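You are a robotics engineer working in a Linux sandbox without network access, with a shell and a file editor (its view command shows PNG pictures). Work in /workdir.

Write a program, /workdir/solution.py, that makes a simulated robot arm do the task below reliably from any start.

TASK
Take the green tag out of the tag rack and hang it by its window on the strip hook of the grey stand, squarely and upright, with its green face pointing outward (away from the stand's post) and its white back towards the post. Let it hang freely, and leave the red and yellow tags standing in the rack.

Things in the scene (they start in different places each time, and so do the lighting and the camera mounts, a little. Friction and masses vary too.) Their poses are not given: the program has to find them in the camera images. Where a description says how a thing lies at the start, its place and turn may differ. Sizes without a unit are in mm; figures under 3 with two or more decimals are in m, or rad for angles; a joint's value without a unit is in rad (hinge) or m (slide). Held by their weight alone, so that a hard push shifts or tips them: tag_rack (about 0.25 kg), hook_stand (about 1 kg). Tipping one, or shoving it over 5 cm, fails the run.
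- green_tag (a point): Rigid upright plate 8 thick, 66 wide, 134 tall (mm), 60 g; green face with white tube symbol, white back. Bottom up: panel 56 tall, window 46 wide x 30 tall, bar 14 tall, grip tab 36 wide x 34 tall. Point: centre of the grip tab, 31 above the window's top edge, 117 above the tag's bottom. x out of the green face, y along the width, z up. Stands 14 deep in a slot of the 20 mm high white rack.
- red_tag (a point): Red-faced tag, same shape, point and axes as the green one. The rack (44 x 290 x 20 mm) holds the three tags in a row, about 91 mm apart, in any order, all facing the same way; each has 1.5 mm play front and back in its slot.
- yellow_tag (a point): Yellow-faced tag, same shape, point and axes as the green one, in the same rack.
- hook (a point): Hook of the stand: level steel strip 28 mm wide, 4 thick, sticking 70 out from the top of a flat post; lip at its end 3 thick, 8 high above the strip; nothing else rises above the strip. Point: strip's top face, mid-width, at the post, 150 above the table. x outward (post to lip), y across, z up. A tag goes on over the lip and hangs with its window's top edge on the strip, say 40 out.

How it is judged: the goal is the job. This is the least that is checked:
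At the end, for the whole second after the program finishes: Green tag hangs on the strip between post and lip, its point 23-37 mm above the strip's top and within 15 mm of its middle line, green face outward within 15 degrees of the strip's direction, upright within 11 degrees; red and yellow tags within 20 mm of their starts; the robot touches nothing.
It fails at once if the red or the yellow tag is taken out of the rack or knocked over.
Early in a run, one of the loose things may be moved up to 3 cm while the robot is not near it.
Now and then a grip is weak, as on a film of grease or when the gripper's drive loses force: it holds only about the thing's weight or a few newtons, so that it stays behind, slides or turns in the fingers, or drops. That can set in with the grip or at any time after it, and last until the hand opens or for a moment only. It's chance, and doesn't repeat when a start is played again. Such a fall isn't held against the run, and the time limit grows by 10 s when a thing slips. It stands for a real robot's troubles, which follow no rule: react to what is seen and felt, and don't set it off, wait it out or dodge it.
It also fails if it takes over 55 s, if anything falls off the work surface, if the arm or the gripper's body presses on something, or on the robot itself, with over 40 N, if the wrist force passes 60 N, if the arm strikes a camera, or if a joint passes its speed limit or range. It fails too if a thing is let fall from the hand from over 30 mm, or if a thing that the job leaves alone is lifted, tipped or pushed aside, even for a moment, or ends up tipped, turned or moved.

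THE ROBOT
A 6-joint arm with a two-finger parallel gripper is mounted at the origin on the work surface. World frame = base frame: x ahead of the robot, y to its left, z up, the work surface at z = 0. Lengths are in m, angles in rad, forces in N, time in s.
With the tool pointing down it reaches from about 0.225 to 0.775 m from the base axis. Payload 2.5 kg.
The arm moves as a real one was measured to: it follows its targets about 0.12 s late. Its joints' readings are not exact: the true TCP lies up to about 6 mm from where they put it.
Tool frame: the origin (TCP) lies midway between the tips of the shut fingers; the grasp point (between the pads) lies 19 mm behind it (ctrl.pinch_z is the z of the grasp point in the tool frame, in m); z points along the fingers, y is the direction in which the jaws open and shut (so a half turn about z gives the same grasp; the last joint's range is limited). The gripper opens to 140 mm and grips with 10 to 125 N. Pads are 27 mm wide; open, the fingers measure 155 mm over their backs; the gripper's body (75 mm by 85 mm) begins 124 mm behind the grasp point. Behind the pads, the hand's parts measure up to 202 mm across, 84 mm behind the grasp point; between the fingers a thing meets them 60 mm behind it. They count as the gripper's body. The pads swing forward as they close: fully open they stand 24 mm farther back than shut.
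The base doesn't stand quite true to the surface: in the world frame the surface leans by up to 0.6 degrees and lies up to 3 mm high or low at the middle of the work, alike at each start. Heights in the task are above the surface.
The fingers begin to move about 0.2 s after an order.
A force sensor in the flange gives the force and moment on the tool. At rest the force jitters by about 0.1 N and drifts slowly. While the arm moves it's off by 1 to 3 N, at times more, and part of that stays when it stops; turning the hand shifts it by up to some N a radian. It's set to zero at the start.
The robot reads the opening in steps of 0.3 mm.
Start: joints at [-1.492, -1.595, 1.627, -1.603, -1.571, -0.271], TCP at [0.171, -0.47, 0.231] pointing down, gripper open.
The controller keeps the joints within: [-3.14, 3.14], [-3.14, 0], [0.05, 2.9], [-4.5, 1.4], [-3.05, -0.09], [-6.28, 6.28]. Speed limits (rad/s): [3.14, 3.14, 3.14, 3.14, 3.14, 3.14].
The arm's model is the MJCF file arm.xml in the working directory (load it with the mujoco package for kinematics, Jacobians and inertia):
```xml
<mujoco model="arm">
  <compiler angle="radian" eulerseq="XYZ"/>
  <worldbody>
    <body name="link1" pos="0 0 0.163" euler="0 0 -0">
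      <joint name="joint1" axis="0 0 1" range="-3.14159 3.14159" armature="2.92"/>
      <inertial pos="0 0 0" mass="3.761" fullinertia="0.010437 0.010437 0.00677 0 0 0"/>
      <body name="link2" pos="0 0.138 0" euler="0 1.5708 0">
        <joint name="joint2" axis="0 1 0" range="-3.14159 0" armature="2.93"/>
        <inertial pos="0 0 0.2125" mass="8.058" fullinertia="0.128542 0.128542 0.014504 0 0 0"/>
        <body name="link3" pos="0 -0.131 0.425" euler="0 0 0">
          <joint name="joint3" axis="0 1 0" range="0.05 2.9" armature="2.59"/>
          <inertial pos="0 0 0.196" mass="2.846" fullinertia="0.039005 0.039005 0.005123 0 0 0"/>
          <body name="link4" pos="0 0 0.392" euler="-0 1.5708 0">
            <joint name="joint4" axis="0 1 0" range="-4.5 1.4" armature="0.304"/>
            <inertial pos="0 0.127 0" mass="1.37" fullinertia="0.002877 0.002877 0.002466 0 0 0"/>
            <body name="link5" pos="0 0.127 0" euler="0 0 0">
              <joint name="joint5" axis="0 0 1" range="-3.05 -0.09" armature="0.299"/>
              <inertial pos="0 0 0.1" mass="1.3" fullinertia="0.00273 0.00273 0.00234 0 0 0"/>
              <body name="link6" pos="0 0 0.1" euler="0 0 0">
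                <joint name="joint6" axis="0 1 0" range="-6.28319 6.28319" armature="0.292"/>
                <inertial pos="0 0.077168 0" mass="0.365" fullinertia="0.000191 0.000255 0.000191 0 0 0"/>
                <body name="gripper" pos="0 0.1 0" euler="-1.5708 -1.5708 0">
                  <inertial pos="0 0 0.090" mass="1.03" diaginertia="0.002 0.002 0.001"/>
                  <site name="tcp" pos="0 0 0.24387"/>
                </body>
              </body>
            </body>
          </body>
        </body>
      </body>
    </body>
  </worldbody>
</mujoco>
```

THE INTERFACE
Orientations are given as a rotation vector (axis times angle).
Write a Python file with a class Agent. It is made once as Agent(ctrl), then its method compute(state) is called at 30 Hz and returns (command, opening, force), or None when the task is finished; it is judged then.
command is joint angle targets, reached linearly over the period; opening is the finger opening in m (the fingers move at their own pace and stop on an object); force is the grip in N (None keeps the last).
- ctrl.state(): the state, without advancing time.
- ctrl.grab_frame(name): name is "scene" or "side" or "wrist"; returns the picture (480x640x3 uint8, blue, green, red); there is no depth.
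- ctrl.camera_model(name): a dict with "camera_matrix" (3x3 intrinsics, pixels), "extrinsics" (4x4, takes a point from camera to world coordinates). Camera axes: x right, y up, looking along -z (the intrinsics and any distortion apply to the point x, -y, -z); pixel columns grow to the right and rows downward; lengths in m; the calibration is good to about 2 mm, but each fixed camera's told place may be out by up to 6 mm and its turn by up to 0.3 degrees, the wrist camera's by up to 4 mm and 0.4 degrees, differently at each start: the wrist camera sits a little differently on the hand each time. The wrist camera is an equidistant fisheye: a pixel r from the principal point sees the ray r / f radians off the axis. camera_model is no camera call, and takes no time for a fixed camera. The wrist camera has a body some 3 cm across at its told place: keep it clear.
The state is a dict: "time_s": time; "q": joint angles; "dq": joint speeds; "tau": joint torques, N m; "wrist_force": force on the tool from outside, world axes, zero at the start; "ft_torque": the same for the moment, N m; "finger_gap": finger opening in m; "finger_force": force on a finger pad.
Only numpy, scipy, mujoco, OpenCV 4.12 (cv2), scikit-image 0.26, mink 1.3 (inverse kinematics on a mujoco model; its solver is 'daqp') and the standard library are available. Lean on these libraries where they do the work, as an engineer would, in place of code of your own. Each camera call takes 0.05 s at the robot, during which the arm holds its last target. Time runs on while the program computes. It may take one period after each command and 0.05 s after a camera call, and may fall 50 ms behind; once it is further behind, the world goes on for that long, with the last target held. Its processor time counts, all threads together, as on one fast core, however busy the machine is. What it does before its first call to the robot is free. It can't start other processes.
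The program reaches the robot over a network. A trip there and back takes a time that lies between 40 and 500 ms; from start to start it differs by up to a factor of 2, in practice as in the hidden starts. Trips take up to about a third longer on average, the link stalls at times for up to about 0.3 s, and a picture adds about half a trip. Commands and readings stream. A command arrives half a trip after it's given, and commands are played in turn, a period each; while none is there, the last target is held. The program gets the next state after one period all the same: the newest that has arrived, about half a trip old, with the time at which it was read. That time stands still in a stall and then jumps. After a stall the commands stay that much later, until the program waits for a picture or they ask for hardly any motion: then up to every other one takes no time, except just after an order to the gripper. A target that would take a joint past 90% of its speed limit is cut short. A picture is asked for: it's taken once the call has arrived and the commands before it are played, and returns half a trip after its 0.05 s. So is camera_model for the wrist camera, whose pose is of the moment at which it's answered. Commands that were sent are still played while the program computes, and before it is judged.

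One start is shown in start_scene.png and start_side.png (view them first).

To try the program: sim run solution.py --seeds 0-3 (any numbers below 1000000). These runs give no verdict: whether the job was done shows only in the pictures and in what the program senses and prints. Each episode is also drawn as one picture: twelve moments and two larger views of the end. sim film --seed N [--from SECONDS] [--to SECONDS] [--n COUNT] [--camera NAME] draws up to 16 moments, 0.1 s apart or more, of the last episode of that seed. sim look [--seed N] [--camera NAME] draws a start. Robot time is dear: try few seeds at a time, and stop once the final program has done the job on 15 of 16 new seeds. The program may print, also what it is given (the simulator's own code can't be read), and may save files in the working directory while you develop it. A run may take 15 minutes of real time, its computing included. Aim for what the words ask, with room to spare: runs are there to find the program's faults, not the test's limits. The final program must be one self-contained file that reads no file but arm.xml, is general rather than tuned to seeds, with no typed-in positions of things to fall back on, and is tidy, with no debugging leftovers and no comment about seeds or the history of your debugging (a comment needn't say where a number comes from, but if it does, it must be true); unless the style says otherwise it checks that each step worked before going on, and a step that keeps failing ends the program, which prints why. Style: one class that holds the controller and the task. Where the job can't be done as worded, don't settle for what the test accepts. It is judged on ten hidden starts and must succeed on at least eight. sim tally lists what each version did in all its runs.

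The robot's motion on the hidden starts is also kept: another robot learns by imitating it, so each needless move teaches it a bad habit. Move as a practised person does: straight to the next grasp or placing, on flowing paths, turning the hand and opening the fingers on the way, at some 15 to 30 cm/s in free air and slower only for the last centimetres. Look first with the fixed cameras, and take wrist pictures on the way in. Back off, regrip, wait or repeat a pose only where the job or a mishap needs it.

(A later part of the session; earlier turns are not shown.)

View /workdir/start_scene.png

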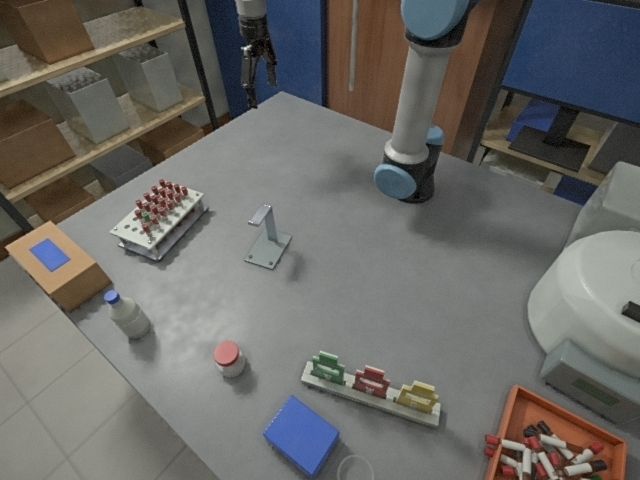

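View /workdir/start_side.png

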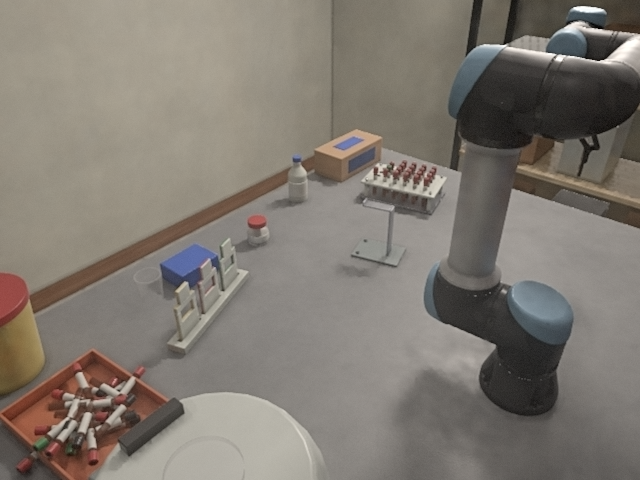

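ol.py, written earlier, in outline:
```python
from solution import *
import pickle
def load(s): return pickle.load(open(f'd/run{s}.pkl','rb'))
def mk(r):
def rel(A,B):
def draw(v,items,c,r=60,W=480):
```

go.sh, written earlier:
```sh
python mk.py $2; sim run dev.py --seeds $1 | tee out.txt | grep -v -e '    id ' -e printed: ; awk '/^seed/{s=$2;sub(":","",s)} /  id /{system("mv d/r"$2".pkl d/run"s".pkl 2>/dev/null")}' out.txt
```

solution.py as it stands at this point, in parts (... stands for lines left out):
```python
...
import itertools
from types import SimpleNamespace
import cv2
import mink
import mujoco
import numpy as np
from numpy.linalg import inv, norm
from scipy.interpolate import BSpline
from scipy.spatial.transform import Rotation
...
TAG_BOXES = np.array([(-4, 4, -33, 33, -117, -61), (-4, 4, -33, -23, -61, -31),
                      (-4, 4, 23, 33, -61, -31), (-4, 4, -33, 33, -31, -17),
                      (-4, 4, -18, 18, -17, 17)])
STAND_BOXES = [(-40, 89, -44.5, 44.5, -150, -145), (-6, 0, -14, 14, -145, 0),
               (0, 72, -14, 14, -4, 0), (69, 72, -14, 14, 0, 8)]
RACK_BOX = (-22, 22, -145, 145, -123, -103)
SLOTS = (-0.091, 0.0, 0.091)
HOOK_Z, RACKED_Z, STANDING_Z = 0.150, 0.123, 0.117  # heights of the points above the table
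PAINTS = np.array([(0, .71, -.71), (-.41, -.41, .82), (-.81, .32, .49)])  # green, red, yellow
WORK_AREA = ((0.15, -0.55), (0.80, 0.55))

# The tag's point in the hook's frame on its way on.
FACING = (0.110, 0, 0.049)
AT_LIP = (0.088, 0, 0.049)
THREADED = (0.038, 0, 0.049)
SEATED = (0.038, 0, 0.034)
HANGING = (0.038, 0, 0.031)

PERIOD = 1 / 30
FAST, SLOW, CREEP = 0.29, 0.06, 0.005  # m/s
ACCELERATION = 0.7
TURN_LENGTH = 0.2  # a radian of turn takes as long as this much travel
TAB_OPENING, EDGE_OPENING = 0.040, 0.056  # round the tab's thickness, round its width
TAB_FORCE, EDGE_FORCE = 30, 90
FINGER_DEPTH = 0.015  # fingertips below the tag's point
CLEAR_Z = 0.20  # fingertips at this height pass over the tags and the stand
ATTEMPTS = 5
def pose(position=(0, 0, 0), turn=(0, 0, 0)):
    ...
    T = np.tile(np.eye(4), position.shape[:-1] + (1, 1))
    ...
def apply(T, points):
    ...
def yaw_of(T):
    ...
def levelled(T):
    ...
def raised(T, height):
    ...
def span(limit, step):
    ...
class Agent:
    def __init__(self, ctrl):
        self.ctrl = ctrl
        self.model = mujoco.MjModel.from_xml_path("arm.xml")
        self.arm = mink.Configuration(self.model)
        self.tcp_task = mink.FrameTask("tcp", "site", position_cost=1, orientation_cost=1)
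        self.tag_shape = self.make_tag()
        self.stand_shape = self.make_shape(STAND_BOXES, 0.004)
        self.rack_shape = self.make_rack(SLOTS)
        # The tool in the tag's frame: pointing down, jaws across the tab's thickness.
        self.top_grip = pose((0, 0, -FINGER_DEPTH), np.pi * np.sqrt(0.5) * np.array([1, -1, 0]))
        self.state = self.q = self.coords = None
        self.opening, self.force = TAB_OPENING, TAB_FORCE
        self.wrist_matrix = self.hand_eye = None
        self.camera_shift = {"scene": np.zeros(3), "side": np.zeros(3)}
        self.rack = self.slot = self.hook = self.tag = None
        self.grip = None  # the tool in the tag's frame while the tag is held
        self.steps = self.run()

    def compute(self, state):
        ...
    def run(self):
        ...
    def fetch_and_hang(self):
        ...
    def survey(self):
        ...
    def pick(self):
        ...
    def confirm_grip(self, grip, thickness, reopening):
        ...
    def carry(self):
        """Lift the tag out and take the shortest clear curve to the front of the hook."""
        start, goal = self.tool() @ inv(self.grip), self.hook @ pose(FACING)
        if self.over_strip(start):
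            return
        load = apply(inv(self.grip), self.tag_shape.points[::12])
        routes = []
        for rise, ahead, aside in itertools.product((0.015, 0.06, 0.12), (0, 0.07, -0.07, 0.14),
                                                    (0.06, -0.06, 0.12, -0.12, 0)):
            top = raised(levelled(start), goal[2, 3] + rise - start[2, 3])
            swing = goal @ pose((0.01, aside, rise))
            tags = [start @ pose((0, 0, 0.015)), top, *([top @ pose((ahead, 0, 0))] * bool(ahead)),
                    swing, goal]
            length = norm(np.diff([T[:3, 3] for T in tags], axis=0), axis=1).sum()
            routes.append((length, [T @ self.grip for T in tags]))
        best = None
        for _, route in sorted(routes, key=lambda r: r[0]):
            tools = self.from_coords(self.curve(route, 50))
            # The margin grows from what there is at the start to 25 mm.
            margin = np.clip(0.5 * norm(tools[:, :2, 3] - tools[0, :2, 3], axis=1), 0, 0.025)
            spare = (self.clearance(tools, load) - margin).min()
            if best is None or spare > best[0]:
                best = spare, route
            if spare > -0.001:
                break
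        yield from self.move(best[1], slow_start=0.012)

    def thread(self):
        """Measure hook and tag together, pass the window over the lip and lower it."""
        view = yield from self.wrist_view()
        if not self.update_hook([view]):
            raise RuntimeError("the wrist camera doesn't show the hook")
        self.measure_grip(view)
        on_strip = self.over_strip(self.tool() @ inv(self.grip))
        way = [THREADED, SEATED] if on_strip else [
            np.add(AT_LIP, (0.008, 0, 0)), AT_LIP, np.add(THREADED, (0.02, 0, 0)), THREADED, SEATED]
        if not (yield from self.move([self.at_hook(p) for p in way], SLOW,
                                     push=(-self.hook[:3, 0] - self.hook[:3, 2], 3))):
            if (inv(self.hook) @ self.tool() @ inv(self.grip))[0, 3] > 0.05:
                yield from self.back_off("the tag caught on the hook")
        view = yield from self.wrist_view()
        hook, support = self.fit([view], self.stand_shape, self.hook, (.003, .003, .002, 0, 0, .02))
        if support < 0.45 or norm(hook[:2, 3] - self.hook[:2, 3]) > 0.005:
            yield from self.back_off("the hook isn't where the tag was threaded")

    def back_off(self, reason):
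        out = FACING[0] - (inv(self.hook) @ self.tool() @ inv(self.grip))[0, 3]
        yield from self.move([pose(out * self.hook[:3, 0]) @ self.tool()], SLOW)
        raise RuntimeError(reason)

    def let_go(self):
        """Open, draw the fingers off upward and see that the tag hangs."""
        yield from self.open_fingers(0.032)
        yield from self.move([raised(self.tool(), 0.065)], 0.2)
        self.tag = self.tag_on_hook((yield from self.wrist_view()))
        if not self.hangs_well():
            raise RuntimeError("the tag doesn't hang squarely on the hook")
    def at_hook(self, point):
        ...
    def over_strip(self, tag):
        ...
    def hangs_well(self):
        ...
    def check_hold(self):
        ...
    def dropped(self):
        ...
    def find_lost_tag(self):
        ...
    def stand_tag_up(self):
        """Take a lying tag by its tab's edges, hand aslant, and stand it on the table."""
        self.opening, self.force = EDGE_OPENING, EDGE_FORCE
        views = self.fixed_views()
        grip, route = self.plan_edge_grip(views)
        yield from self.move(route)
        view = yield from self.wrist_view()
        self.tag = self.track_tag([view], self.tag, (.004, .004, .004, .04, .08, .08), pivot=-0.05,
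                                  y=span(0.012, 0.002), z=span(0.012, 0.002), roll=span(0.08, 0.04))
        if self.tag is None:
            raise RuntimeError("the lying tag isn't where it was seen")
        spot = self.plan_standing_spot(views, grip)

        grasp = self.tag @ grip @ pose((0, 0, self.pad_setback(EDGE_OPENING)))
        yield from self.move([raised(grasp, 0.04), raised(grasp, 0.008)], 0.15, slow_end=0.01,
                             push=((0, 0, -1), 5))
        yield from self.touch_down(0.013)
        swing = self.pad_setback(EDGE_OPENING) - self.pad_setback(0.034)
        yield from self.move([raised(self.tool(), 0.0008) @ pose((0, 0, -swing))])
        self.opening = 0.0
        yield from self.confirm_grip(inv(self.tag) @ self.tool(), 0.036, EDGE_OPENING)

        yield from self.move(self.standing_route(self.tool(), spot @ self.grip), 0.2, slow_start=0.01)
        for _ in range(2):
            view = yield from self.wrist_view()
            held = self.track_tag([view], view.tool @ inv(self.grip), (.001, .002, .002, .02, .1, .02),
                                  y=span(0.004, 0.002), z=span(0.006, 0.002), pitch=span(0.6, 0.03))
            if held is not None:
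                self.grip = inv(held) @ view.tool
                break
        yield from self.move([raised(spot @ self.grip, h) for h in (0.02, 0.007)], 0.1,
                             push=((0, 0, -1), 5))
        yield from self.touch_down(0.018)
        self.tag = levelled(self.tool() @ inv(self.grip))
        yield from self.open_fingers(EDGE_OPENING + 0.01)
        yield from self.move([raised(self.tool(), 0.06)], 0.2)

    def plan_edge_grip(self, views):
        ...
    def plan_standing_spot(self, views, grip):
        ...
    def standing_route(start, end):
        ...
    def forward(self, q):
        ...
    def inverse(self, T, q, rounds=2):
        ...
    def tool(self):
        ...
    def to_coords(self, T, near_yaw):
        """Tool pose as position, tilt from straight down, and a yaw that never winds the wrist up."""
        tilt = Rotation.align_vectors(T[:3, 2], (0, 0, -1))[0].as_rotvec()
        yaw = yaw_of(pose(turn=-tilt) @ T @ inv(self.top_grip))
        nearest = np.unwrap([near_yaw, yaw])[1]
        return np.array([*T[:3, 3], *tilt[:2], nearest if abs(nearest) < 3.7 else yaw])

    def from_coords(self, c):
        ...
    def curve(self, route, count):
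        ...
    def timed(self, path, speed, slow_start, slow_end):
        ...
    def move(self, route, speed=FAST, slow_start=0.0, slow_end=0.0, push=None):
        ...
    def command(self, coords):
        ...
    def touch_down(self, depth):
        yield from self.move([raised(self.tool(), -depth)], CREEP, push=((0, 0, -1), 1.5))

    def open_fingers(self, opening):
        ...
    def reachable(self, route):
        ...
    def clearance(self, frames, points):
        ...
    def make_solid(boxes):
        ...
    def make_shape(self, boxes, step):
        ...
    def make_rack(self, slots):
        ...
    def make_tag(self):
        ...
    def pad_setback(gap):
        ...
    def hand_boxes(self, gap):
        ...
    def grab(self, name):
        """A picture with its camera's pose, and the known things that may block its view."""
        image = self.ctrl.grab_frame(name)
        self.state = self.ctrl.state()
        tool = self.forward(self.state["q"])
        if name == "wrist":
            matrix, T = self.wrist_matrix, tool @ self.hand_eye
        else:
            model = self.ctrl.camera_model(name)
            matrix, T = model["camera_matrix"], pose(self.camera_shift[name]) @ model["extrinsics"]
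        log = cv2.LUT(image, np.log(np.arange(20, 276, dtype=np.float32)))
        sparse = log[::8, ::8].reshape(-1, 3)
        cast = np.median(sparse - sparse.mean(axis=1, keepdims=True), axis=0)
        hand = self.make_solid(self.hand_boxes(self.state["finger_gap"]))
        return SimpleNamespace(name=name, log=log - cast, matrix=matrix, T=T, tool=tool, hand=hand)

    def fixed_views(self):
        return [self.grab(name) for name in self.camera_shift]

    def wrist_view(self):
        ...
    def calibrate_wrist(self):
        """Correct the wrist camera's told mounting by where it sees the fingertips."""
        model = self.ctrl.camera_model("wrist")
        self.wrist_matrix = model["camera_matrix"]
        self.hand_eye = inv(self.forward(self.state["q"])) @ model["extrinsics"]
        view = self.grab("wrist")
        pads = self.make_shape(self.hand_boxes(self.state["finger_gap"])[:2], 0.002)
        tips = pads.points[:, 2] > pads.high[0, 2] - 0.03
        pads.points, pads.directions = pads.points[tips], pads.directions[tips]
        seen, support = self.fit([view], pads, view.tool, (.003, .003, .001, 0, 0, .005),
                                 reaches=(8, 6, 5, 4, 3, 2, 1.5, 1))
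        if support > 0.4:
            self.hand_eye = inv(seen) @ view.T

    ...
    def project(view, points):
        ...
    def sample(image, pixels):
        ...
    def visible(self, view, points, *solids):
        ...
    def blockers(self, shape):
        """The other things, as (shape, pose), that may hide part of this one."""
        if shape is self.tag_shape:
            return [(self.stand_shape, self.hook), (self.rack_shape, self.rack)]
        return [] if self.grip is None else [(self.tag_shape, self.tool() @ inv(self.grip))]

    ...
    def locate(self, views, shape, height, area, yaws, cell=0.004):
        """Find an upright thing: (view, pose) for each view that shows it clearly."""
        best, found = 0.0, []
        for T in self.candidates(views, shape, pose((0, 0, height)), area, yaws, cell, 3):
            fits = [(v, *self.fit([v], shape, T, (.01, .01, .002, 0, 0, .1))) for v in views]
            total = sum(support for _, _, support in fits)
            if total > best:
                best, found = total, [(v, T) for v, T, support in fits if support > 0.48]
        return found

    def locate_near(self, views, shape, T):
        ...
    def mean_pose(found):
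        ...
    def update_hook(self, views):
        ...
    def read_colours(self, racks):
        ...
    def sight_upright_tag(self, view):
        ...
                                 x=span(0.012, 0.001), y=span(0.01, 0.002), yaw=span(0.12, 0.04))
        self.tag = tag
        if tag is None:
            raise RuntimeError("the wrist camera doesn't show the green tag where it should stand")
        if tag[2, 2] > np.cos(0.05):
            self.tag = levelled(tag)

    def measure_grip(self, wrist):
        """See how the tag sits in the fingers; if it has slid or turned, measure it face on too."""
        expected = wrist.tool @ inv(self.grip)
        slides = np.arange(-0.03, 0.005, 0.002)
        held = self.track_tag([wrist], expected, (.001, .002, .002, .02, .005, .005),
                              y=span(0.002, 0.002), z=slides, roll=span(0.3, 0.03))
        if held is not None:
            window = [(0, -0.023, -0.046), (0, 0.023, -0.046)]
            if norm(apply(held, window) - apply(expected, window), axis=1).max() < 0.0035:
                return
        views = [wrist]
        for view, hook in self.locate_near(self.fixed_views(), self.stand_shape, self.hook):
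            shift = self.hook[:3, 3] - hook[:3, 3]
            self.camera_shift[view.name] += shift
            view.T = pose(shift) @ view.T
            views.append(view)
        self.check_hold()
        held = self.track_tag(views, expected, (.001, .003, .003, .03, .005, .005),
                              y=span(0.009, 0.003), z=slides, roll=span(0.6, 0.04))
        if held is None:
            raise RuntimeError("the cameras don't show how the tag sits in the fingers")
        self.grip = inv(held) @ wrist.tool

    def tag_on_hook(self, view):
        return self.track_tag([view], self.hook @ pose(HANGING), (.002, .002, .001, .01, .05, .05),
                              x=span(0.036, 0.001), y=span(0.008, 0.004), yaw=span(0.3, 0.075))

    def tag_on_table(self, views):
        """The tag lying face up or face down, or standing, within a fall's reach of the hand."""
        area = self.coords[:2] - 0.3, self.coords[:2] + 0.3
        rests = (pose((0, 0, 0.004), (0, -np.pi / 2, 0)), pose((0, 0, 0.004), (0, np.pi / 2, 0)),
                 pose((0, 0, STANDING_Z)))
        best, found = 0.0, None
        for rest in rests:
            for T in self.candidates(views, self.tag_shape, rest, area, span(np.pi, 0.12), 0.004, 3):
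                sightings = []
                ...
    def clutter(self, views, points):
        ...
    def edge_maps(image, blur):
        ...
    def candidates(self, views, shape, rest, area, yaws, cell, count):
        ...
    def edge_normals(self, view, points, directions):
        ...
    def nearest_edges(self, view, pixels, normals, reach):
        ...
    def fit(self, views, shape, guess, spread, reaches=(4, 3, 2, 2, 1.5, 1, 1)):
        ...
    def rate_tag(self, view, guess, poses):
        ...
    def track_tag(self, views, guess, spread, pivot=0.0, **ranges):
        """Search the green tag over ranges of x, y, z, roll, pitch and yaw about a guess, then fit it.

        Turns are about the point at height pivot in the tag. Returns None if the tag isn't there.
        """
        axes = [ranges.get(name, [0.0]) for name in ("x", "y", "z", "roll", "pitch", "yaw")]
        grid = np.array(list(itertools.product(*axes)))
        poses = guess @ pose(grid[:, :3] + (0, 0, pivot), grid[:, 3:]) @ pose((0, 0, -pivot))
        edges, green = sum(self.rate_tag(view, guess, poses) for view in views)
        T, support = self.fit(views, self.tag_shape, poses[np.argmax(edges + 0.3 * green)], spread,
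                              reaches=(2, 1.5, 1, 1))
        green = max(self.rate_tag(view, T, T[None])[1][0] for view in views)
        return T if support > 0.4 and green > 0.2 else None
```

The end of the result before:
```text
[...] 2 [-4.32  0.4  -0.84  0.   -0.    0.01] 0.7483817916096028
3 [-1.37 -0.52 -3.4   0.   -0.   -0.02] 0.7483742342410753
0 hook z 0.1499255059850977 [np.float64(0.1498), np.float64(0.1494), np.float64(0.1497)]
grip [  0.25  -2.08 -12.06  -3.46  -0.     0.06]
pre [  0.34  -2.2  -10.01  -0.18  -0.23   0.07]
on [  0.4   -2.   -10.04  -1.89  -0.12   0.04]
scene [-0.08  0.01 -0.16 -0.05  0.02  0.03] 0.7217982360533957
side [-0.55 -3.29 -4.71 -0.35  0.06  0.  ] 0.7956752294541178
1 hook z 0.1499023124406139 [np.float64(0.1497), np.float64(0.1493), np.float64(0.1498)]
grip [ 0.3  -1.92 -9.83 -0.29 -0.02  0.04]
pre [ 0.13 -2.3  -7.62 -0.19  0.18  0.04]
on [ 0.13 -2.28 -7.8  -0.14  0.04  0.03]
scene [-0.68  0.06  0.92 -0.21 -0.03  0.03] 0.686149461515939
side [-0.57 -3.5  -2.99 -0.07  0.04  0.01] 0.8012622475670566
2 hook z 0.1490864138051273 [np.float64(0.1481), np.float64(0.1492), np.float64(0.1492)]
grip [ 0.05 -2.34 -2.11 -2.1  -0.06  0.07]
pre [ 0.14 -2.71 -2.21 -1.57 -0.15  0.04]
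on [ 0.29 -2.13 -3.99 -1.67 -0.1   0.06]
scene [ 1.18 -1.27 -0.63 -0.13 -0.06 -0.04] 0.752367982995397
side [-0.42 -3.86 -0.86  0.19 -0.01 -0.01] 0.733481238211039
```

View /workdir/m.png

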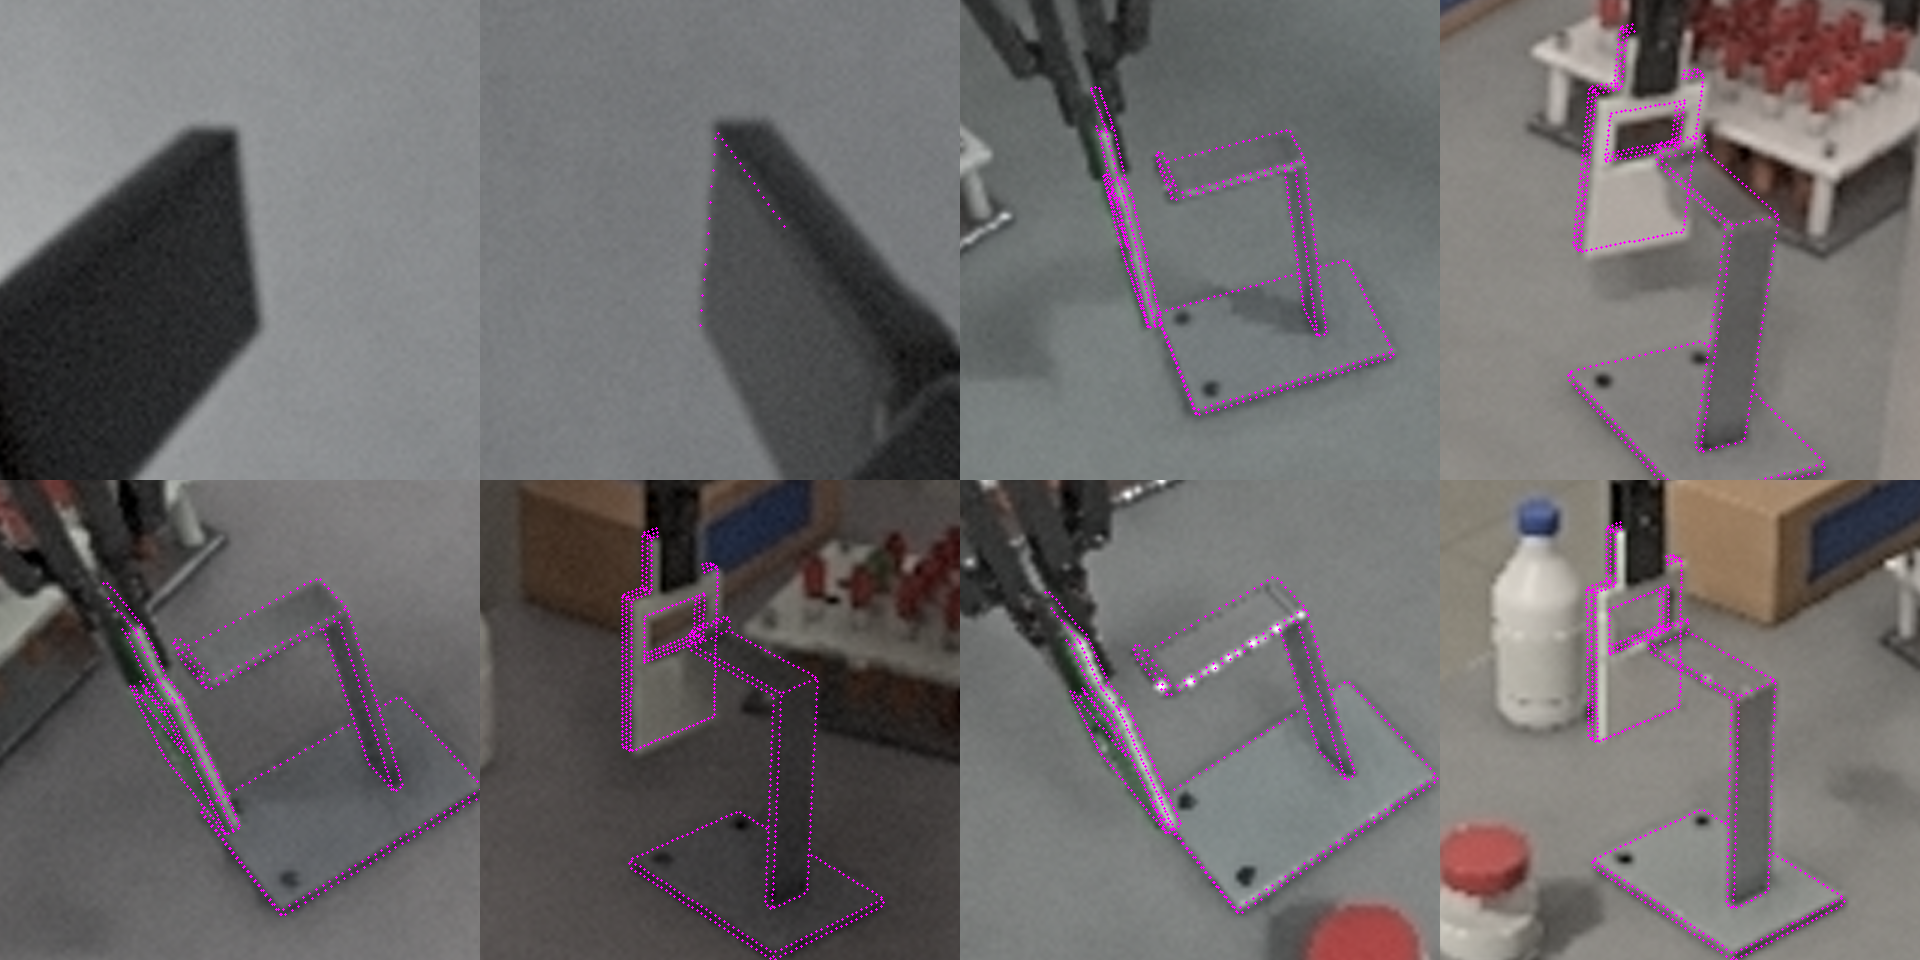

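```bash
cd /workdir; python - <<'E'
s=open('solution.py').read()
s=s.replace("(.003, .003, .001, 0, 0, .005)","(.003, .003, .002, 0, 0, .005)")
s=s.replace('''self.hand_boxes(self.state["finger_gap"]))
        return Simple''','''self.hand_boxes(max(self.state["finger_gap"], 0.01)))
        return Simple''')
open('solution.py','w').write(s)
E
cat > h_touch.py <<'E'
B2=Agent
class Agent(B2):
    def measure_grip(s,w):
        e=w.tool@inv(s.grip);print(' Z rack %.1f hook %.1f'%(s.tag[2,3]*1000-123,s.hook[2,3]*1000-150),1000*s.tag[:2,3],1000*s.hook[:2,3])
        s.track_tag([w],e,(.001,.002,.002,.02,.005,.005),y=span(.002,.002),z=np.arange(-.03,.005,.002),roll=span(.3,.03))
        for v,h in s.locate_near(s.fixed_views(),s.stand_shape,s.hook):
            v.T=pose((s.hook-h)[:3,3])@v.T;d=(inv(e)@v.T)[:3,3]
            print('  ',v.name,'facing %.2f'%(d[0]/norm(d)),end='')
            s.track_tag([v],e,(.0003,.001,.003,.02,.005,.005),z=np.arange(-.03,.005,.002),roll=span(.3,.03))
    def let_go(s):
        yield from s.touch_down(.014)
        print(' TOUCH',31-rel(s.hook,s.tool()@inv(s.grip))[2])
        yield from super().let_go()
SEATED=(.038,0,.040)
E
bash go.sh 0-5 h_touch.py | grep -v -e drawn -e 'fit thread'
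```

```text
seed 0: ran (16.61 s, 1.13 s of it while the program computed)
  peaks (forces smoothed over 0.04 s; joint_speed as a share of its limit): {'wrist_N': 12.56, 'joint_speed': 0.36}
     fit calibrate_wrist [-4.   0.3 -2.3  0.  -0.  -0. ] 0.68
     near rack [('wrist', [10.7, -0.4, 1.3, -0.1])] [0.72, 0.68, 0.68]
     tag 4.8 sight_upright_tag 1 [-0.7  0.2 -0.   0.   0.8  0.2] sup 0.57 green 0.70 cpu 0.06 True
     near stand [('side', [7.3, -6.0, 0.3, 0.3])] [0.0, 0.7, 0.0, 0.7, 0.0, 0.72]
     near stand [('wrist', [11.2, -10.4, -0.4, -0.7])] [0.73, 0.4, 0.65]
     Z rack 0.9 hook -0.3 [615.1  66.5] [ 392.8 -253.3]
     tag 9.6 measure_grip 1 [ 0.4  2.3 -9.8 -0.4 -0.1  0. ] sup 0.66 green 0.73 cpu 0.05 True
     near stand [('scene', [-7.2, -3.1, 0.5, 2.0]), ('side', [-8.7, 8.1, 0.2, 1.6])] [0.71, 0.69, 0.71, 0.69, 0.71, 0.43]
       scene facing 0.09 tag 10.1 measure_grip 1 [  0.   -0.  -28.  -13.8   0.   -0. ] sup 0.73 green 0.48 cpu 0.04 True
       side facing -0.74 tag 10.1 measure_grip 1 [-0.   0.  -6.9 -0.2  0.  -0. ] sup 0.81 green 0.00 cpu 0.03 False
     contact touch_down 13.6583 [ 426.8 -270.4  168.6]
     TOUCH -2.859216203636713
     tag 15.2 tag_on_hook 1 [-0.1  0.8  0.1  0.  -0.   0.4] sup 0.68 green 0.76 cpu 0.09 True
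    Done: the green tag hangs on the hook.
seed 1: ran (17.47 s, 1.16 s of it while the program computed)
  peaks (forces smoothed over 0.04 s; joint_speed as a share of its limit): {'wrist_N': 2.27, 'joint_speed': 0.29}
     fit calibrate_wrist [-3.4 -3.3 -1.6  0.   0.  -0. ] 0.72
     near rack [('wrist', [1.9, -2.0, 0.7, -0.2])] [0.76, 0.58, 0.59]
     tag 4.9 sight_upright_tag 1 [ 0.1 -0.5  0.   0.   0.2  0.2] sup 0.52 green 0.77 cpu 0.04 True
     near stand [('scene', [27.7, -5.6, 0.2, -1.7]), ('side', [21.6, -4.9, -0.1, -1.3])] [0.72, 0.74, 0.71, 0.71, 0.73, 0.71]
     near stand [('wrist', [0.6, -4.0, 0.2, -0.3])] [0.7, 0.44, 0.47]
     Z rack 0.3 hook -0.5 [465.7 218.6] [ 553.6 -245.7]
     tag 10.0 measure_grip 1 [ 0.   0.3 -4.   0.  -0.1  0. ] sup 0.70 green 0.76 cpu 0.05 True
     near stand [('scene', [2.4, 4.0, -0.1, -0.1]), ('side', [-4.0, 4.8, 0.3, -0.4])] [0.77, 0.71, 0.78, 0.71, 0.77, 0.71]
       scene facing 0.10 tag 10.6 measure_grip 1 [ 0.2 -0.1  1.   4.9 -0.1 -0. ] sup 0.72 green 0.56 cpu 0.04 True
       side facing -0.68 tag 10.6 measure_grip 1 [ 0.   0.3 -4.  -1.4 -0.  -0. ] sup 0.80 green 0.00 cpu 0.03 False
     contact touch_down 14.3833 [ 590.7 -254.   167.7]
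     TOUCH -2.164457401792717
     tag 15.9 tag_on_hook 1 [-0.4  0.3  0.1  0.1  0.3  0.3] sup 0.67 green 0.69 cpu 0.12 True
    Done: the green tag hangs on the hook.
seed 2: ran (17.53 s, 1.14 s of it while the program computed)
  peaks (forces smoothed over 0.04 s; joint_speed as a share of its limit): {'wrist_N': 8.57, 'joint_speed': 0.33}
     fit calibrate_wrist [-4.3  0.4 -0.8  0.  -0.   0. ] 0.75
     near rack [('wrist', [2.7, -6.6, 1.3, -0.2])] [0.71, 0.6, 0.63]
     tag 5.3 sight_upright_tag 1 [ 0.3 -0.7 -0.   0.   1.   0.1] sup 0.65 green 0.74 cpu 0.04 True
     near stand [('scene', [9.4, 13.6, -0.2, 0.1]), ('side', [16.6, 11.1, 0.4, -0.4])] [0.76, 0.77, 0.76, 0.77, 0.76, 0.77]
     near stand [('wrist', [-0.7, -11.3, 1.1, -0.2])] [0.73, 0.72, 0.42]
     Z rack 0.7 hook 0.7 [583.  255.8] [ 616.  -180.5]
     tag 10.1 measure_grip 1 [ 0.1  0.5 -5.7 -0.1  0.   0. ] sup 0.66 green 0.82 cpu 0.05 True
     near stand [('scene', [-2.4, 12.8, -1.2, 0.7]), ('side', [4.3, 10.0, -0.8, 0.1])] [0.75, 0.74, 0.75, 0.74, 0.75, 0.74]
       scene facing 0.11 tag 10.6 measure_grip 1 [ 0.1  0.   2.9  3.3 -0.  -0. ] sup 0.75 green 0.69 cpu 0.04 True
       side facing -0.69 tag 10.6 measure_grip 1 [ 0.  -0.1 -2.9 -1.7 -0.   0. ] sup 0.75 green 0.01 cpu 0.03 False
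     contact touch_down 14.6 [ 653.6 -186.4  168. ]
     TOUCH -1.3231701557882545
     tag 16.1 tag_on_hook 1 [-0.5 -0.4  0.  -0.   0.4 -0.3] sup 0.64 green 0.76 cpu 0.08 True
    Done: the green tag hangs on the hook.
seed 3: ran (18.86 s, 1.16 s of it while the program computed)
  peaks (forces smoothed over 0.04 s; joint_speed as a share of its limit): {'wrist_N': 2.54, 'joint_speed': 0.37}
     fit calibrate_wrist [-1.4 -0.5 -3.  -0.  -0.  -0. ] 0.74
     near rack [('wrist', [0.7, -2.7, 0.8, -0.1])] [0.78, 0.65, 0.61]
     tag 5.2 sight_upright_tag 1 [-0.4  0.2 -0.   0.   0.6  0. ] sup 0.69 green 0.79 cpu 0.06 True
     near stand [('scene', [20.2, 4.3, -0.4, -0.2]), ('side', [24.1, 0.3, 0.5, -0.3])] [0.79, 0.56, 0.77, 0.56, 0.78, 0.55]
     near stand [('wrist', [-1.9, -3.9, -0.5, -1.2])] [0.75, 0.73, 0.44]
     Z rack 0.7 hook -0.7 [379.5 308.2] [ 594.2 -235.3]
     tag 11.1 measure_grip 1 [-0.1  0.6 -4.   0.1 -0.   0. ] sup 0.59 green 0.75 cpu 0.05 True
     near stand [('scene', [-0.3, 6.2, 0.2, 1.2]), ('side', [3.8, 2.0, 0.7, 0.4])] [0.77, 0.76, 0.77, 0.75, 0.75, 0.75]
       scene facing -0.12 tag 11.7 measure_grip 1 [ 0.2  0.3 -6.7 -1.4 -0.2 -0. ] sup 0.80 green 0.74 cpu 0.04 True
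       side facing -0.83 tag 11.7 measure_grip 1 [ 0.   0.2 -2.4 -2.1  0.   0. ] sup 0.76 green 0.00 cpu 0.03 False
     contact touch_down 15.55 [ 627.6 -253.4  168. ]
     TOUCH -2.703053232614657
     tag 17.4 tag_on_hook 1 [-0.3  0.5  0.   0.  -0.2 -0.2] sup 0.63 green 0.81 cpu 0.09 True
    Done: the green tag hangs on the hook.
seed 4: ran (16.91 s, 1.11 s of it while the program computed)
  peaks (forces smoothed over 0.04 s; joint_speed as a share of its limit): {'wrist_N': 9.49, 'joint_speed': 0.34}
     fit calibrate_wrist [-1.2 -0.5  1.3 -0.  -0.  -0. ] 0.72
     near rack [('wrist', [7.9, -3.7, 0.5, 0.0])] [0.58, 0.77, 0.63]
     tag 4.7 sight_upright_tag 1 [ 0.1  0.  -0.   0.   1.   0.2] sup 0.63 green 0.74 cpu 0.05 True
     near stand [('scene', [15.4, -16.9, -0.3, -1.5])] [0.74, 0.42, 0.69, 0.45, 0.73, 0.42]
     near stand [('wrist', [4.9, -2.5, 0.3, -0.1])] [0.72, 0.68, 0.48]
     Z rack 0.3 hook -0.1 [440.4 202.2] [ 607.8 -303. ]
     tag 9.8 measure_grip 1 [ 0.1  0.2 -6.  -0.  -0.   0. ] sup 0.63 green 0.67 cpu 0.04 True
     near stand [('scene', [-5.1, 2.5, -0.2, 0.3]), ('side', [-5.1, 13.3, -0.1, 0.8])] [0.74, 0.69, 0.7, 0.54, 0.33, 0.65]
       scene facing 0.36 tag 10.2 measure_grip 1 [ 0.  -0.  -4.3 -1.5 -0.   0. ] sup 0.73 green 0.56 cpu 0.03 True
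       side facing -0.40 tag 10.2 measure_grip 1 [-0.1 -0.4 -4.8  0.   0.  -0. ] sup 0.79 green 0.01 cpu 0.03 False
     contact touch_down 13.8833 [ 645.  -295.2  168. ]
     TOUCH -2.077141882458136
     tag 15.4 tag_on_hook 1 [-0.3  0.2  0.1  0.   0.2  0.4] sup 0.65 green 0.73 cpu 0.12 True
    Done: the green tag hangs on the hook.
seed 5: ran (15.71 s, 1.12 s of it while the program computed)
  peaks (forces smoothed over 0.04 s; joint_speed as a share of its limit): {'wrist_N': 14.52, 'joint_speed': 0.26}
     fit calibrate_wrist [ 1.   0.4  0.4 -0.  -0.   0.1] 0.74
     near rack [('wrist', [2.0, -4.8, 0.7, -0.5])] [0.77, 0.63, 0.67]
     tag 5.1 sight_upright_tag 1 [0.1 0.8 0.  0.  0.4 0.2] sup 0.60 green 0.80 cpu 0.04 True
     near stand [('scene', [-20.2, 10.2, 0.4, -1.2]), ('side', [-23.1, 17.3, -0.3, -1.4])] [0.0, 0.7, 0.0, 0.67, 0.82, 0.66]
     near stand [('wrist', [-1.9, -2.6, -0.5, -0.1])] [0.71, 0.51, 0.52]
     Z rack 0.5 hook -0.6 [624.8 189.3] [419.9 -58.5]
     tag 9.6 measure_grip 1 [ -0.1   0.5 -13.9  -0.1  -0.    0. ] sup 0.64 green 0.78 cpu 0.04 True
     near stand [('scene', [-0.7, -1.6, 0.2, -0.2]), ('side', [-1.0, 7.6, 0.7, 1.0])] [0.71, 0.71, 0.71, 0.68, 0.71, 0.69]
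       scene facing 0.48 tag 10.1 measure_grip 1 [  0.   -0.1 -10.5  -0.2   0.   -0. ] sup 0.80 green 0.66 cpu 0.03 True
       side facing -0.50 tag 10.1 measure_grip 1 [-0.  -0.1 -8.8 -0.1 -0.   0. ] sup 0.72 green 0.14 cpu 0.03 False
     contact touch_down 12.75 [457.9 -56.3 173.3]
     TOUCH -7.881752873099003
     tag 14.2 tag_on_hook 1 [-0.5 -0.2  0.1 -0.   0.3  0.1] sup 0.62 green 0.80 cpu 0.09 True
    Done: the green tag hangs on the hook.
6 run
```

```bash
cd /workdir; cat > ed.py <<'E'
import re
s=open('solution.py').read()
def rep(a,b):
    global s
    assert s.count(a)==1,(s.count(a),a);s=s.replace(a,b)
def meth(name,new):
    global s
    m=re.search(r'    def %s\(.*?\n\n(?=    (def |@|# --))'%name,s,re.S) or re.search(r'    def %s\(.*'%name,s,re.S)
    s=s[:m.start()]+(new.strip('\n')+'\n\n' if new else '')+s[m.end():]
def done(): open('solution.py','w').write(s.rstrip()+'\n')
E
python - <<'E'
from ed import *
meth('measure_grip','''
    def measure_grip(self, wrist):
        """See how the tag sits in the fingers, where it may have slid or turned.

        The wrist camera sees it edge on, so the fixed camera that faces it best helps out.
        """
        expected = wrist.tool @ inv(self.grip)

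        def slant(name):
            eye = (inv(expected) @ self.ctrl.camera_model(name)["extrinsics"])[:3, 3]
            return -abs(eye[0]) / norm(eye)

        for name in sorted(FIXED_CAMERAS, key=slant):
            view = self.grab(name)
            self.check_hold()
            if self.align(view):
                held = self.track_tag([wrist, view], expected, (.001, .002, .002, .02, .005, .005),
                                      y=span(0.006, 0.003), z=span(0.018, 0.003) - 0.012,
                                      roll=span(0.48, 0.04))
                if held is not None:
                    self.grip = inv(held) @ wrist.tool
                    return
        raise RuntimeError("the cameras don't show how the tag sits in the fingers")

    def align(self, view):
        """Shift a fixed view so that it shows the stand where it is known to be."""
        found = self.locate_near([view], self.stand_shape, self.hook, 0.027)
        if found:
            view.T = pose((self.hook - self.mean_pose(found))[:3, 3]) @ view.T
        return bool(found)
''')
meth('locate_near','''
    def locate_near(self, views, shape, T, reach=0.048):
        """Find a thing again that may be a few centimetres from where it was seen."""
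        area = T[:2, 3] - reach, T[:2, 3] + reach
        return self.locate(views, shape, T[2, 3], area, yaw_of(T) + span(6 * reach, 0.035), 0.003)
''')
meth('thread','''
    def thread(self):
        """Measure hook and tag together, pass the window over the lip and set it down."""
        view = yield from self.wrist_view()
        if not self.update_hook([view]) and not self.update_hook(self.fixed_views()):
            raise RuntimeError("the cameras don't show the hook")
        self.measure_grip(view)
        way = [THREADED, SEATED]
        if not self.over_strip(self.held_tag()):
            way = [np.add(AT_LIP, (0.008, 0, 0)), AT_LIP, np.add(THREADED, (0.02, 0, 0))] + way
        if not (yield from self.move([self.hook @ pose(p) @ self.grip for p in way], SLOW,
                                     push=(-self.hook[:3, 0] - self.hook[:3, 2], 3))):
            if (inv(self.hook) @ self.held_tag())[0, 3] > 0.05:
                yield from self.back_off("the tag caught on the hook")
        elif (yield from self.touch_down(0.008)):
            return
        # The strip wasn't felt where it was due, as happens with a weak grip: look instead.
        found = self.locate_near([(yield from self.wrist_view())], self.stand_shape, self.hook)
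        if not found or norm((self.mean_pose(found) - self.hook)[:3, 3]) > 0.006:
            yield from self.back_off("the hook isn't where the tag was threaded")
''')
meth('back_off','''
    def back_off(self, reason):
        out = (inv(self.hook) @ self.held_tag())[0, 3]
        way = [(out + 0.005, 0, FACING[2]), AT_LIP, FACING]
        yield from self.move([self.hook @ pose(p) @ self.grip for p in way], SLOW)
        raise RuntimeError(reason)
''')
meth('at_hook','''
    def held_tag(self):
        return self.tool() @ inv(self.grip)
''')
rep("start, goal = self.tool() @ inv(self.grip),","start, goal = self.held_tag(),")
rep("levelled(self.tool() @ inv(self.grip))","levelled(self.held_tag())")
rep("[(self.tag_shape, self.tool() @ inv(self.grip))]","[(self.tag_shape, self.held_tag())]")
rep("""        yield from self.move([raised(self.tool(), -depth)], CREEP, push=((0, 0, -1), 1.5))""",
"""        \"\"\"Creep down by at most depth; whether something was felt.\"\"\"
        return not (yield from self.move([raised(self.tool(), -depth)], CREEP, push=(DOWN, 2)))""")
import ed
ed.s=ed.s.replace("push=((0, 0, -1),","push=(DOWN,").replace("T[:3, 2], (0, 0, -1))","T[:3, 2], DOWN)").replace("0, 0.049)","0, 0.047)")
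rep("PERIOD = 1 / 30\n","PERIOD = 1 / 30\nDOWN = (0, 0, -1)\n")
rep("SEATED = (0.038, 0, 0.034)","SEATED = (0.038, 0, 0.032)")
rep("(.01, .01, .002, 0, 0, .1)","(.01, .01, 0, 0, 0, .1)")
rep('''        self.camera_shift = {"scene": np.zeros(3), "side": np.zeros(3)}\n''','')
rep('pose(self.camera_shift[name]) @ model','model')
rep('in self.camera_shift]','in FIXED_CAMERAS]')
rep('WORK_AREA = (','FIXED_CAMERAS = ("scene", "side")\nWORK_AREA = (')
rep('reaches=(2, 1.5, 1, 1))','reaches=(2.5, 2, 1.5, 1, 1))')
done()
E
cat > t.py <<'E'
from ol import *
import time
for s,tz in enumerate((-2.9,-2.2,-1.3,-2.7,-2.1,-7.9)):
    R=[r for r in load(s)[0] if r['ph']=='carry'];V={r['name']:mk(r) for r in R};tz-=A.hook[2,3]*1000-150;A.hook=A.hook.copy();A.hook[2,3]=.15
    w=V['wrist'];A.update_hook([w]);e=w.tool@inv(A.grip)
    print(s,round(tz,1),'lean',rel(A.hook,A.fit([w],A.stand_shape,A.hook,(.01,.01,0,.02,.02,.1))[0]))
    for n in FIXED_CAMERAS:
        v=V[n];t=time.time();A.align(v)
        T=A.track_tag([w,v],e,(.001,.002,.002,.02,.005,.005),y=span(0.006, 0.003), z=span(0.018, 0.003) - 0.012,roll=span(0.48, 0.04));print('   ',n,rel(e,T),time.time()-t)
E
python t.py
cat > h_drop.py <<'E'
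B2=Agent
class Agent(B2):
    def inject(s,r):
        if not hasattr(s,'when'): s.when=s.rng.uniform(.15,1.0);s.t0=None
        if s.t0 is None and s.ph=='carry' and s.grip is not None:
            g=(s.hook@pose(FACING))[:2,3]
            if 1-norm(s.coords[:2]-g)/norm(s.tag[:2,3]-g)>s.when: s.t0=s.n;print(' INJECT',s.when)
        if s.t0 and s.n<s.t0+5: return r[0],.012,r[2]
        return r
    def tag_on_table(s,V):
        t=time.process_time();T=super().tag_on_table(V)
        print(' table',None if T is None else (1000*T[:3,3],100*T[2,:3]),time.process_time()-t)
        if T is not None:
            for v in V:v.rec['fits'].append(T)
        return T
E
bash go.sh 6-9 h_drop.py
```

```text
0 -2.6 lean [-0.19  0.01  0.   -0.01 -0.34 -0.09]
    scene [ 0.33 -2.89 -9.14  2.24 -0.11 -0.08] 0.12923812866210938
    side [-0.06  0.52 -4.05 -0.48 -0.11 -0.01] 0.11169123649597168
1 -1.7 lean [ 0.16 -0.37  0.    0.24  0.1   0.04]
    scene [ 0.16  0.62 -5.52 -0.01 -0.03 -0.  ] 0.11853146553039551
    side [-0.1   0.01 -3.03 -0.11 -0.04  0.01] 0.12283182144165039
2 -2.0 lean [ 1.2   0.21  0.   -0.21  0.54  0.16]
    scene [-0.01  0.22 -5.01 -0.12  0.04  0.01] 0.1285555362701416
    side [-0.18 -0.47 -3.55 -0.31  0.03 -0.01] 0.11981344223022461
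3 -2.0 lean [ 0.65 -0.07  0.    0.03  0.31  0.1 ]
    scene [-0.09  0.37 -2.82  0.2  -0.12 -0.03] 0.12118244171142578
    side [-0.18  0.23 -2.26  0.16 -0.04  0.  ] 0.12540125846862793
4 -2.0 lean [ 0.22 -0.19  0.    0.11  0.13 -0.05]
    scene [ 0.08  0.02 -5.82 -0.08 -0.07  0.03] 0.12683987617492676
    side [-0.07 -0.23 -4.99 -0.09 -0.04  0.03] 0.1116952896118164
5 -7.3 lean [-0.54  0.22  0.   -0.04  0.67 -0.05]
    scene [ -0.12  -0.21 -13.11  -0.52  -0.02  -0.05] 0.1157383918762207
    side [ -0.24   0.32 -10.47   0.06  -0.1    0.01] 0.11084437370300293
seed 6: stopped at 18.58 s: the program stopped with an error, or used up its computing time (18.58 s, 1.9 s of it while the program computed)
  peaks (forces smoothed over 0.04 s; joint_speed as a share of its limit): {'wrist_N': 2.46, 'joint_speed': 0.25}
    Traceback (most recent call last):
      File "/workdir/dev.py", line 894, in compute
        r=super().compute(st);s.n+=1
      File "/workdir/dev.py", line 105, in compute
        next(self.steps)
        ~~~~^^^^^^^^^^^^
      File "/workdir/dev.py", line 123, in run
        yield from self.fetch_and_hang()
      File "/workdir/dev.py", line 136, in fetch_and_hang
        yield from self.thread()
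      File "/workdir/dev.py", line 217, in thread
        self.measure_grip(view)
        ~~~~~~~~~~~~~~~~~^^^^^^
      File "/workdir/dev.py", line 697, in measure_grip
        if self.align(view):
           ~~~~~~~~~~^^^^^^
      File "/workdir/dev.py", line 708, in align
        found = self.locate_near([view], self.stand_shape, self.hook, 0.027)
    TypeError: Agent.locate_near() takes 4 positional arguments but 5 were given
     fit calibrate_wrist [-2.3  0.6 -3.7  0.  -0.  -0.1] 0.73
     near rack [('wrist', [-2.0, -4.2, 0.0, 0.0])] [0.74, 0.62, 0.65]
     tag 5.4 sight_upright_tag 1 [-0.  -2.1  0.  -0.   0.4  0.1] sup 0.57 green 0.76 cpu 0.04 True
     near stand [('scene', [24.2, -6.0, 0.0, 0.1]), ('side', [22.4, -5.7, 0.0, 0.5])] [0.72, 0.8, 0.71, 0.76, 0.73, 0.74]
     INJECT 0.6346464939586346
    At 10.1 s: the tag slipped out of the fingers.
     tag 11.3 tag_on_hook 1 [28.1  4.  -0.  -0.1  0.6 12.5] sup 0.23 green 0.00 cpu 0.13 False
     table (array([552. , -43.7, 112.3]), array([-2.1, -3.1, 99.9])) 0.7753401149999999
     tag 14.1 sight_upright_tag 1 [-1.6  1.7  0.  -0.   0.1  4.1] sup 0.49 green 0.75 cpu 0.07 True
     near stand [('side', [-1.0, 0.2, 0.0, 0.1])] [0.0, 0.81, 0.0, 0.81, 0.0, 0.81]
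     near stand [('wrist', [-2.2, -3.7, 0.0, -1.0])] [0.67, 0.52, 0.5]
seed 7: ran (17.35 s, 1.77 s of it while the program computed)
  peaks (forces smoothed over 0.04 s; joint_speed as a share of its limit): {'wrist_N': 1.85, 'joint_speed': 0.34}
     fit calibrate_wrist [-2.2 -1.4 -2.2  0.  -0.  -0. ] 0.71
     near rack [('wrist', [8.7, -4.8, -0.0, -0.2])] [0.82, 0.72, 0.65]
     tag 5.5 sight_upright_tag 1 [ 0.2 -1.  -0.  -0.   0.6 -0.1] sup 0.72 green 0.75 cpu 0.04 True
     near stand [('scene', [-14.1, -13.5, 0.0, 0.6]), ('side', [-7.2, -9.7, 0.0, -0.7])] [0.72, 0.72, 0.71, 0.73, 0.58, 0.7]
     INJECT 0.8664073556993683
    At 10.8 s: the tag slipped out of the fingers.
     tag 12.1 tag_on_hook 1 [28.1  4.1 -0.  -0.   0.9  8.3] sup 0.35 green 0.05 cpu 0.08 False
     table (array([ 453.7, -217.3,    5.6]), array([99.9, -2.9, -1.6])) 0.8017072060000001
    At 14.2 s: the tag lies where the hand can't get at its tab.
    At 14.8 s: the tag lies where the hand can't get at its tab.
    At 15.4 s: the tag lies where the hand can't get at its tab.
    At 16.0 s: the tag lies where the hand can't get at its tab.
    Giving up after 5 attempts, for the reasons above.
seed 8: ran (16.23 s, 1.71 s of it while the program computed)
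  peaks (forces smoothed over 0.04 s; joint_speed as a share of its limit): {'wrist_N': 2.66, 'joint_speed': 0.31}
     fit calibrate_wrist [-2.8 -1.7 -1.9 -0.   0.   0. ] 0.69
     near rack [('wrist', [1.5, 1.8, 0.0, 0.9])] [0.68, 0.57, 0.57]
     tag 5.3 sight_upright_tag 1 [ 0.5 -1.2 -0.   0.   1.3  0.1] sup 0.49 green 0.79 cpu 0.06 True
     near stand [('scene', [19.0, -1.4, 0.0, -1.0]), ('side', [10.4, -6.8, 0.0, 0.6])] [0.78, 0.75, 0.78, 0.72, 0.8, 0.6]
     INJECT 0.9233443551480158
    At 10.7 s: the tag slipped out of the fingers.
     tag 11.8 tag_on_hook 1 [36.2  8.1 -0.   0.   0.1  9.3] sup 0.43 green 0.05 cpu 0.09 False
     table (array([ 546.3, -271.5,    2.1]), array([100. ,  -2.7,  -0.7])) 0.7578129920000001
    At 13.6 s: the tag lies where the hand can't get at its tab.
    At 14.0 s: the tag lies where the hand can't get at its tab.
    At 14.4 s: the tag lies where the hand can't get at its tab.
    At 14.9 s: the tag lies where the hand can't get at its tab.
    Giving up after 5 attempts, for the reasons above.
seed 9: ran (22.8 s, 4.39 s of it while the program computed)
  peaks (forces smoothed over 0.04 s; joint_speed as a share of its limit): {'wrist_N': 2.51, 'joint_speed': 0.28}
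     fit calibrate_wrist [-1.6  1.1 -1.6  0.  -0.   0. ] 0.69
     near rack [('wrist', [-1.4, -19.2, 0.0, -0.1])] [0.67, 0.58, 0.82]
     tag 4.7 sight_upright_tag 1 [ 0.3  1.7  0.   0.   0.2 -0.1] sup 0.70 green 0.75 cpu 0.07 True
     near stand [('scene', [18.0, 6.0, -0.0, 2.6]), ('side', [9.9, 21.2, -0.0, 3.3])] [0.76, 0.45, 0.77, 0.63, 0.75, 0.72]
     INJECT 0.6581230828745539
    At 9.4 s: the tag slipped out of the fingers.
     tag 10.4 tag_on_hook 1 [29.2  8.1 -0.   0.   0.1 17. ] sup 0.21 green 0.00 cpu 0.13 False
     table None 0.770646688
    At 12.6 s: no camera shows the green tag.
     tag 13.6 tag_on_hook 1 [-32.5   7.1  -0.   -0.   -0.4  -0.7] sup 0.26 green 0.00 cpu 0.10 False
     table None 0.8097642010000001
    At 15.9 s: no camera shows the green tag.
     tag 16.9 tag_on_hook 1 [ 14.6  -0.1   0.1   0.2   0.7 -16.6] sup 0.18 green 0.00 cpu 0.13 False
     table None 0.8061917530000002
    At 19.1 s: no camera shows the green tag.
     tag 20.2 tag_on_hook 1 [-33.2  -7.9  -0.   -0.1  -0.5  -3.7] sup 0.23 green 0.00 cpu 0.08 False
     table None 0.7867887009999999
    At 20.7 s: no camera shows the green tag.
    Giving up after 5 attempts, for the reasons above.
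seed 6 drawn, picture: /workdir/pics/film_43_6.png
seed 7 drawn, picture: /workdir/pics/film_43_7.png
seed 8 drawn, picture: /workdir/pics/film_43_8.png
seed 9 drawn, picture: /workdir/pics/film_43_9.png
4 run
```

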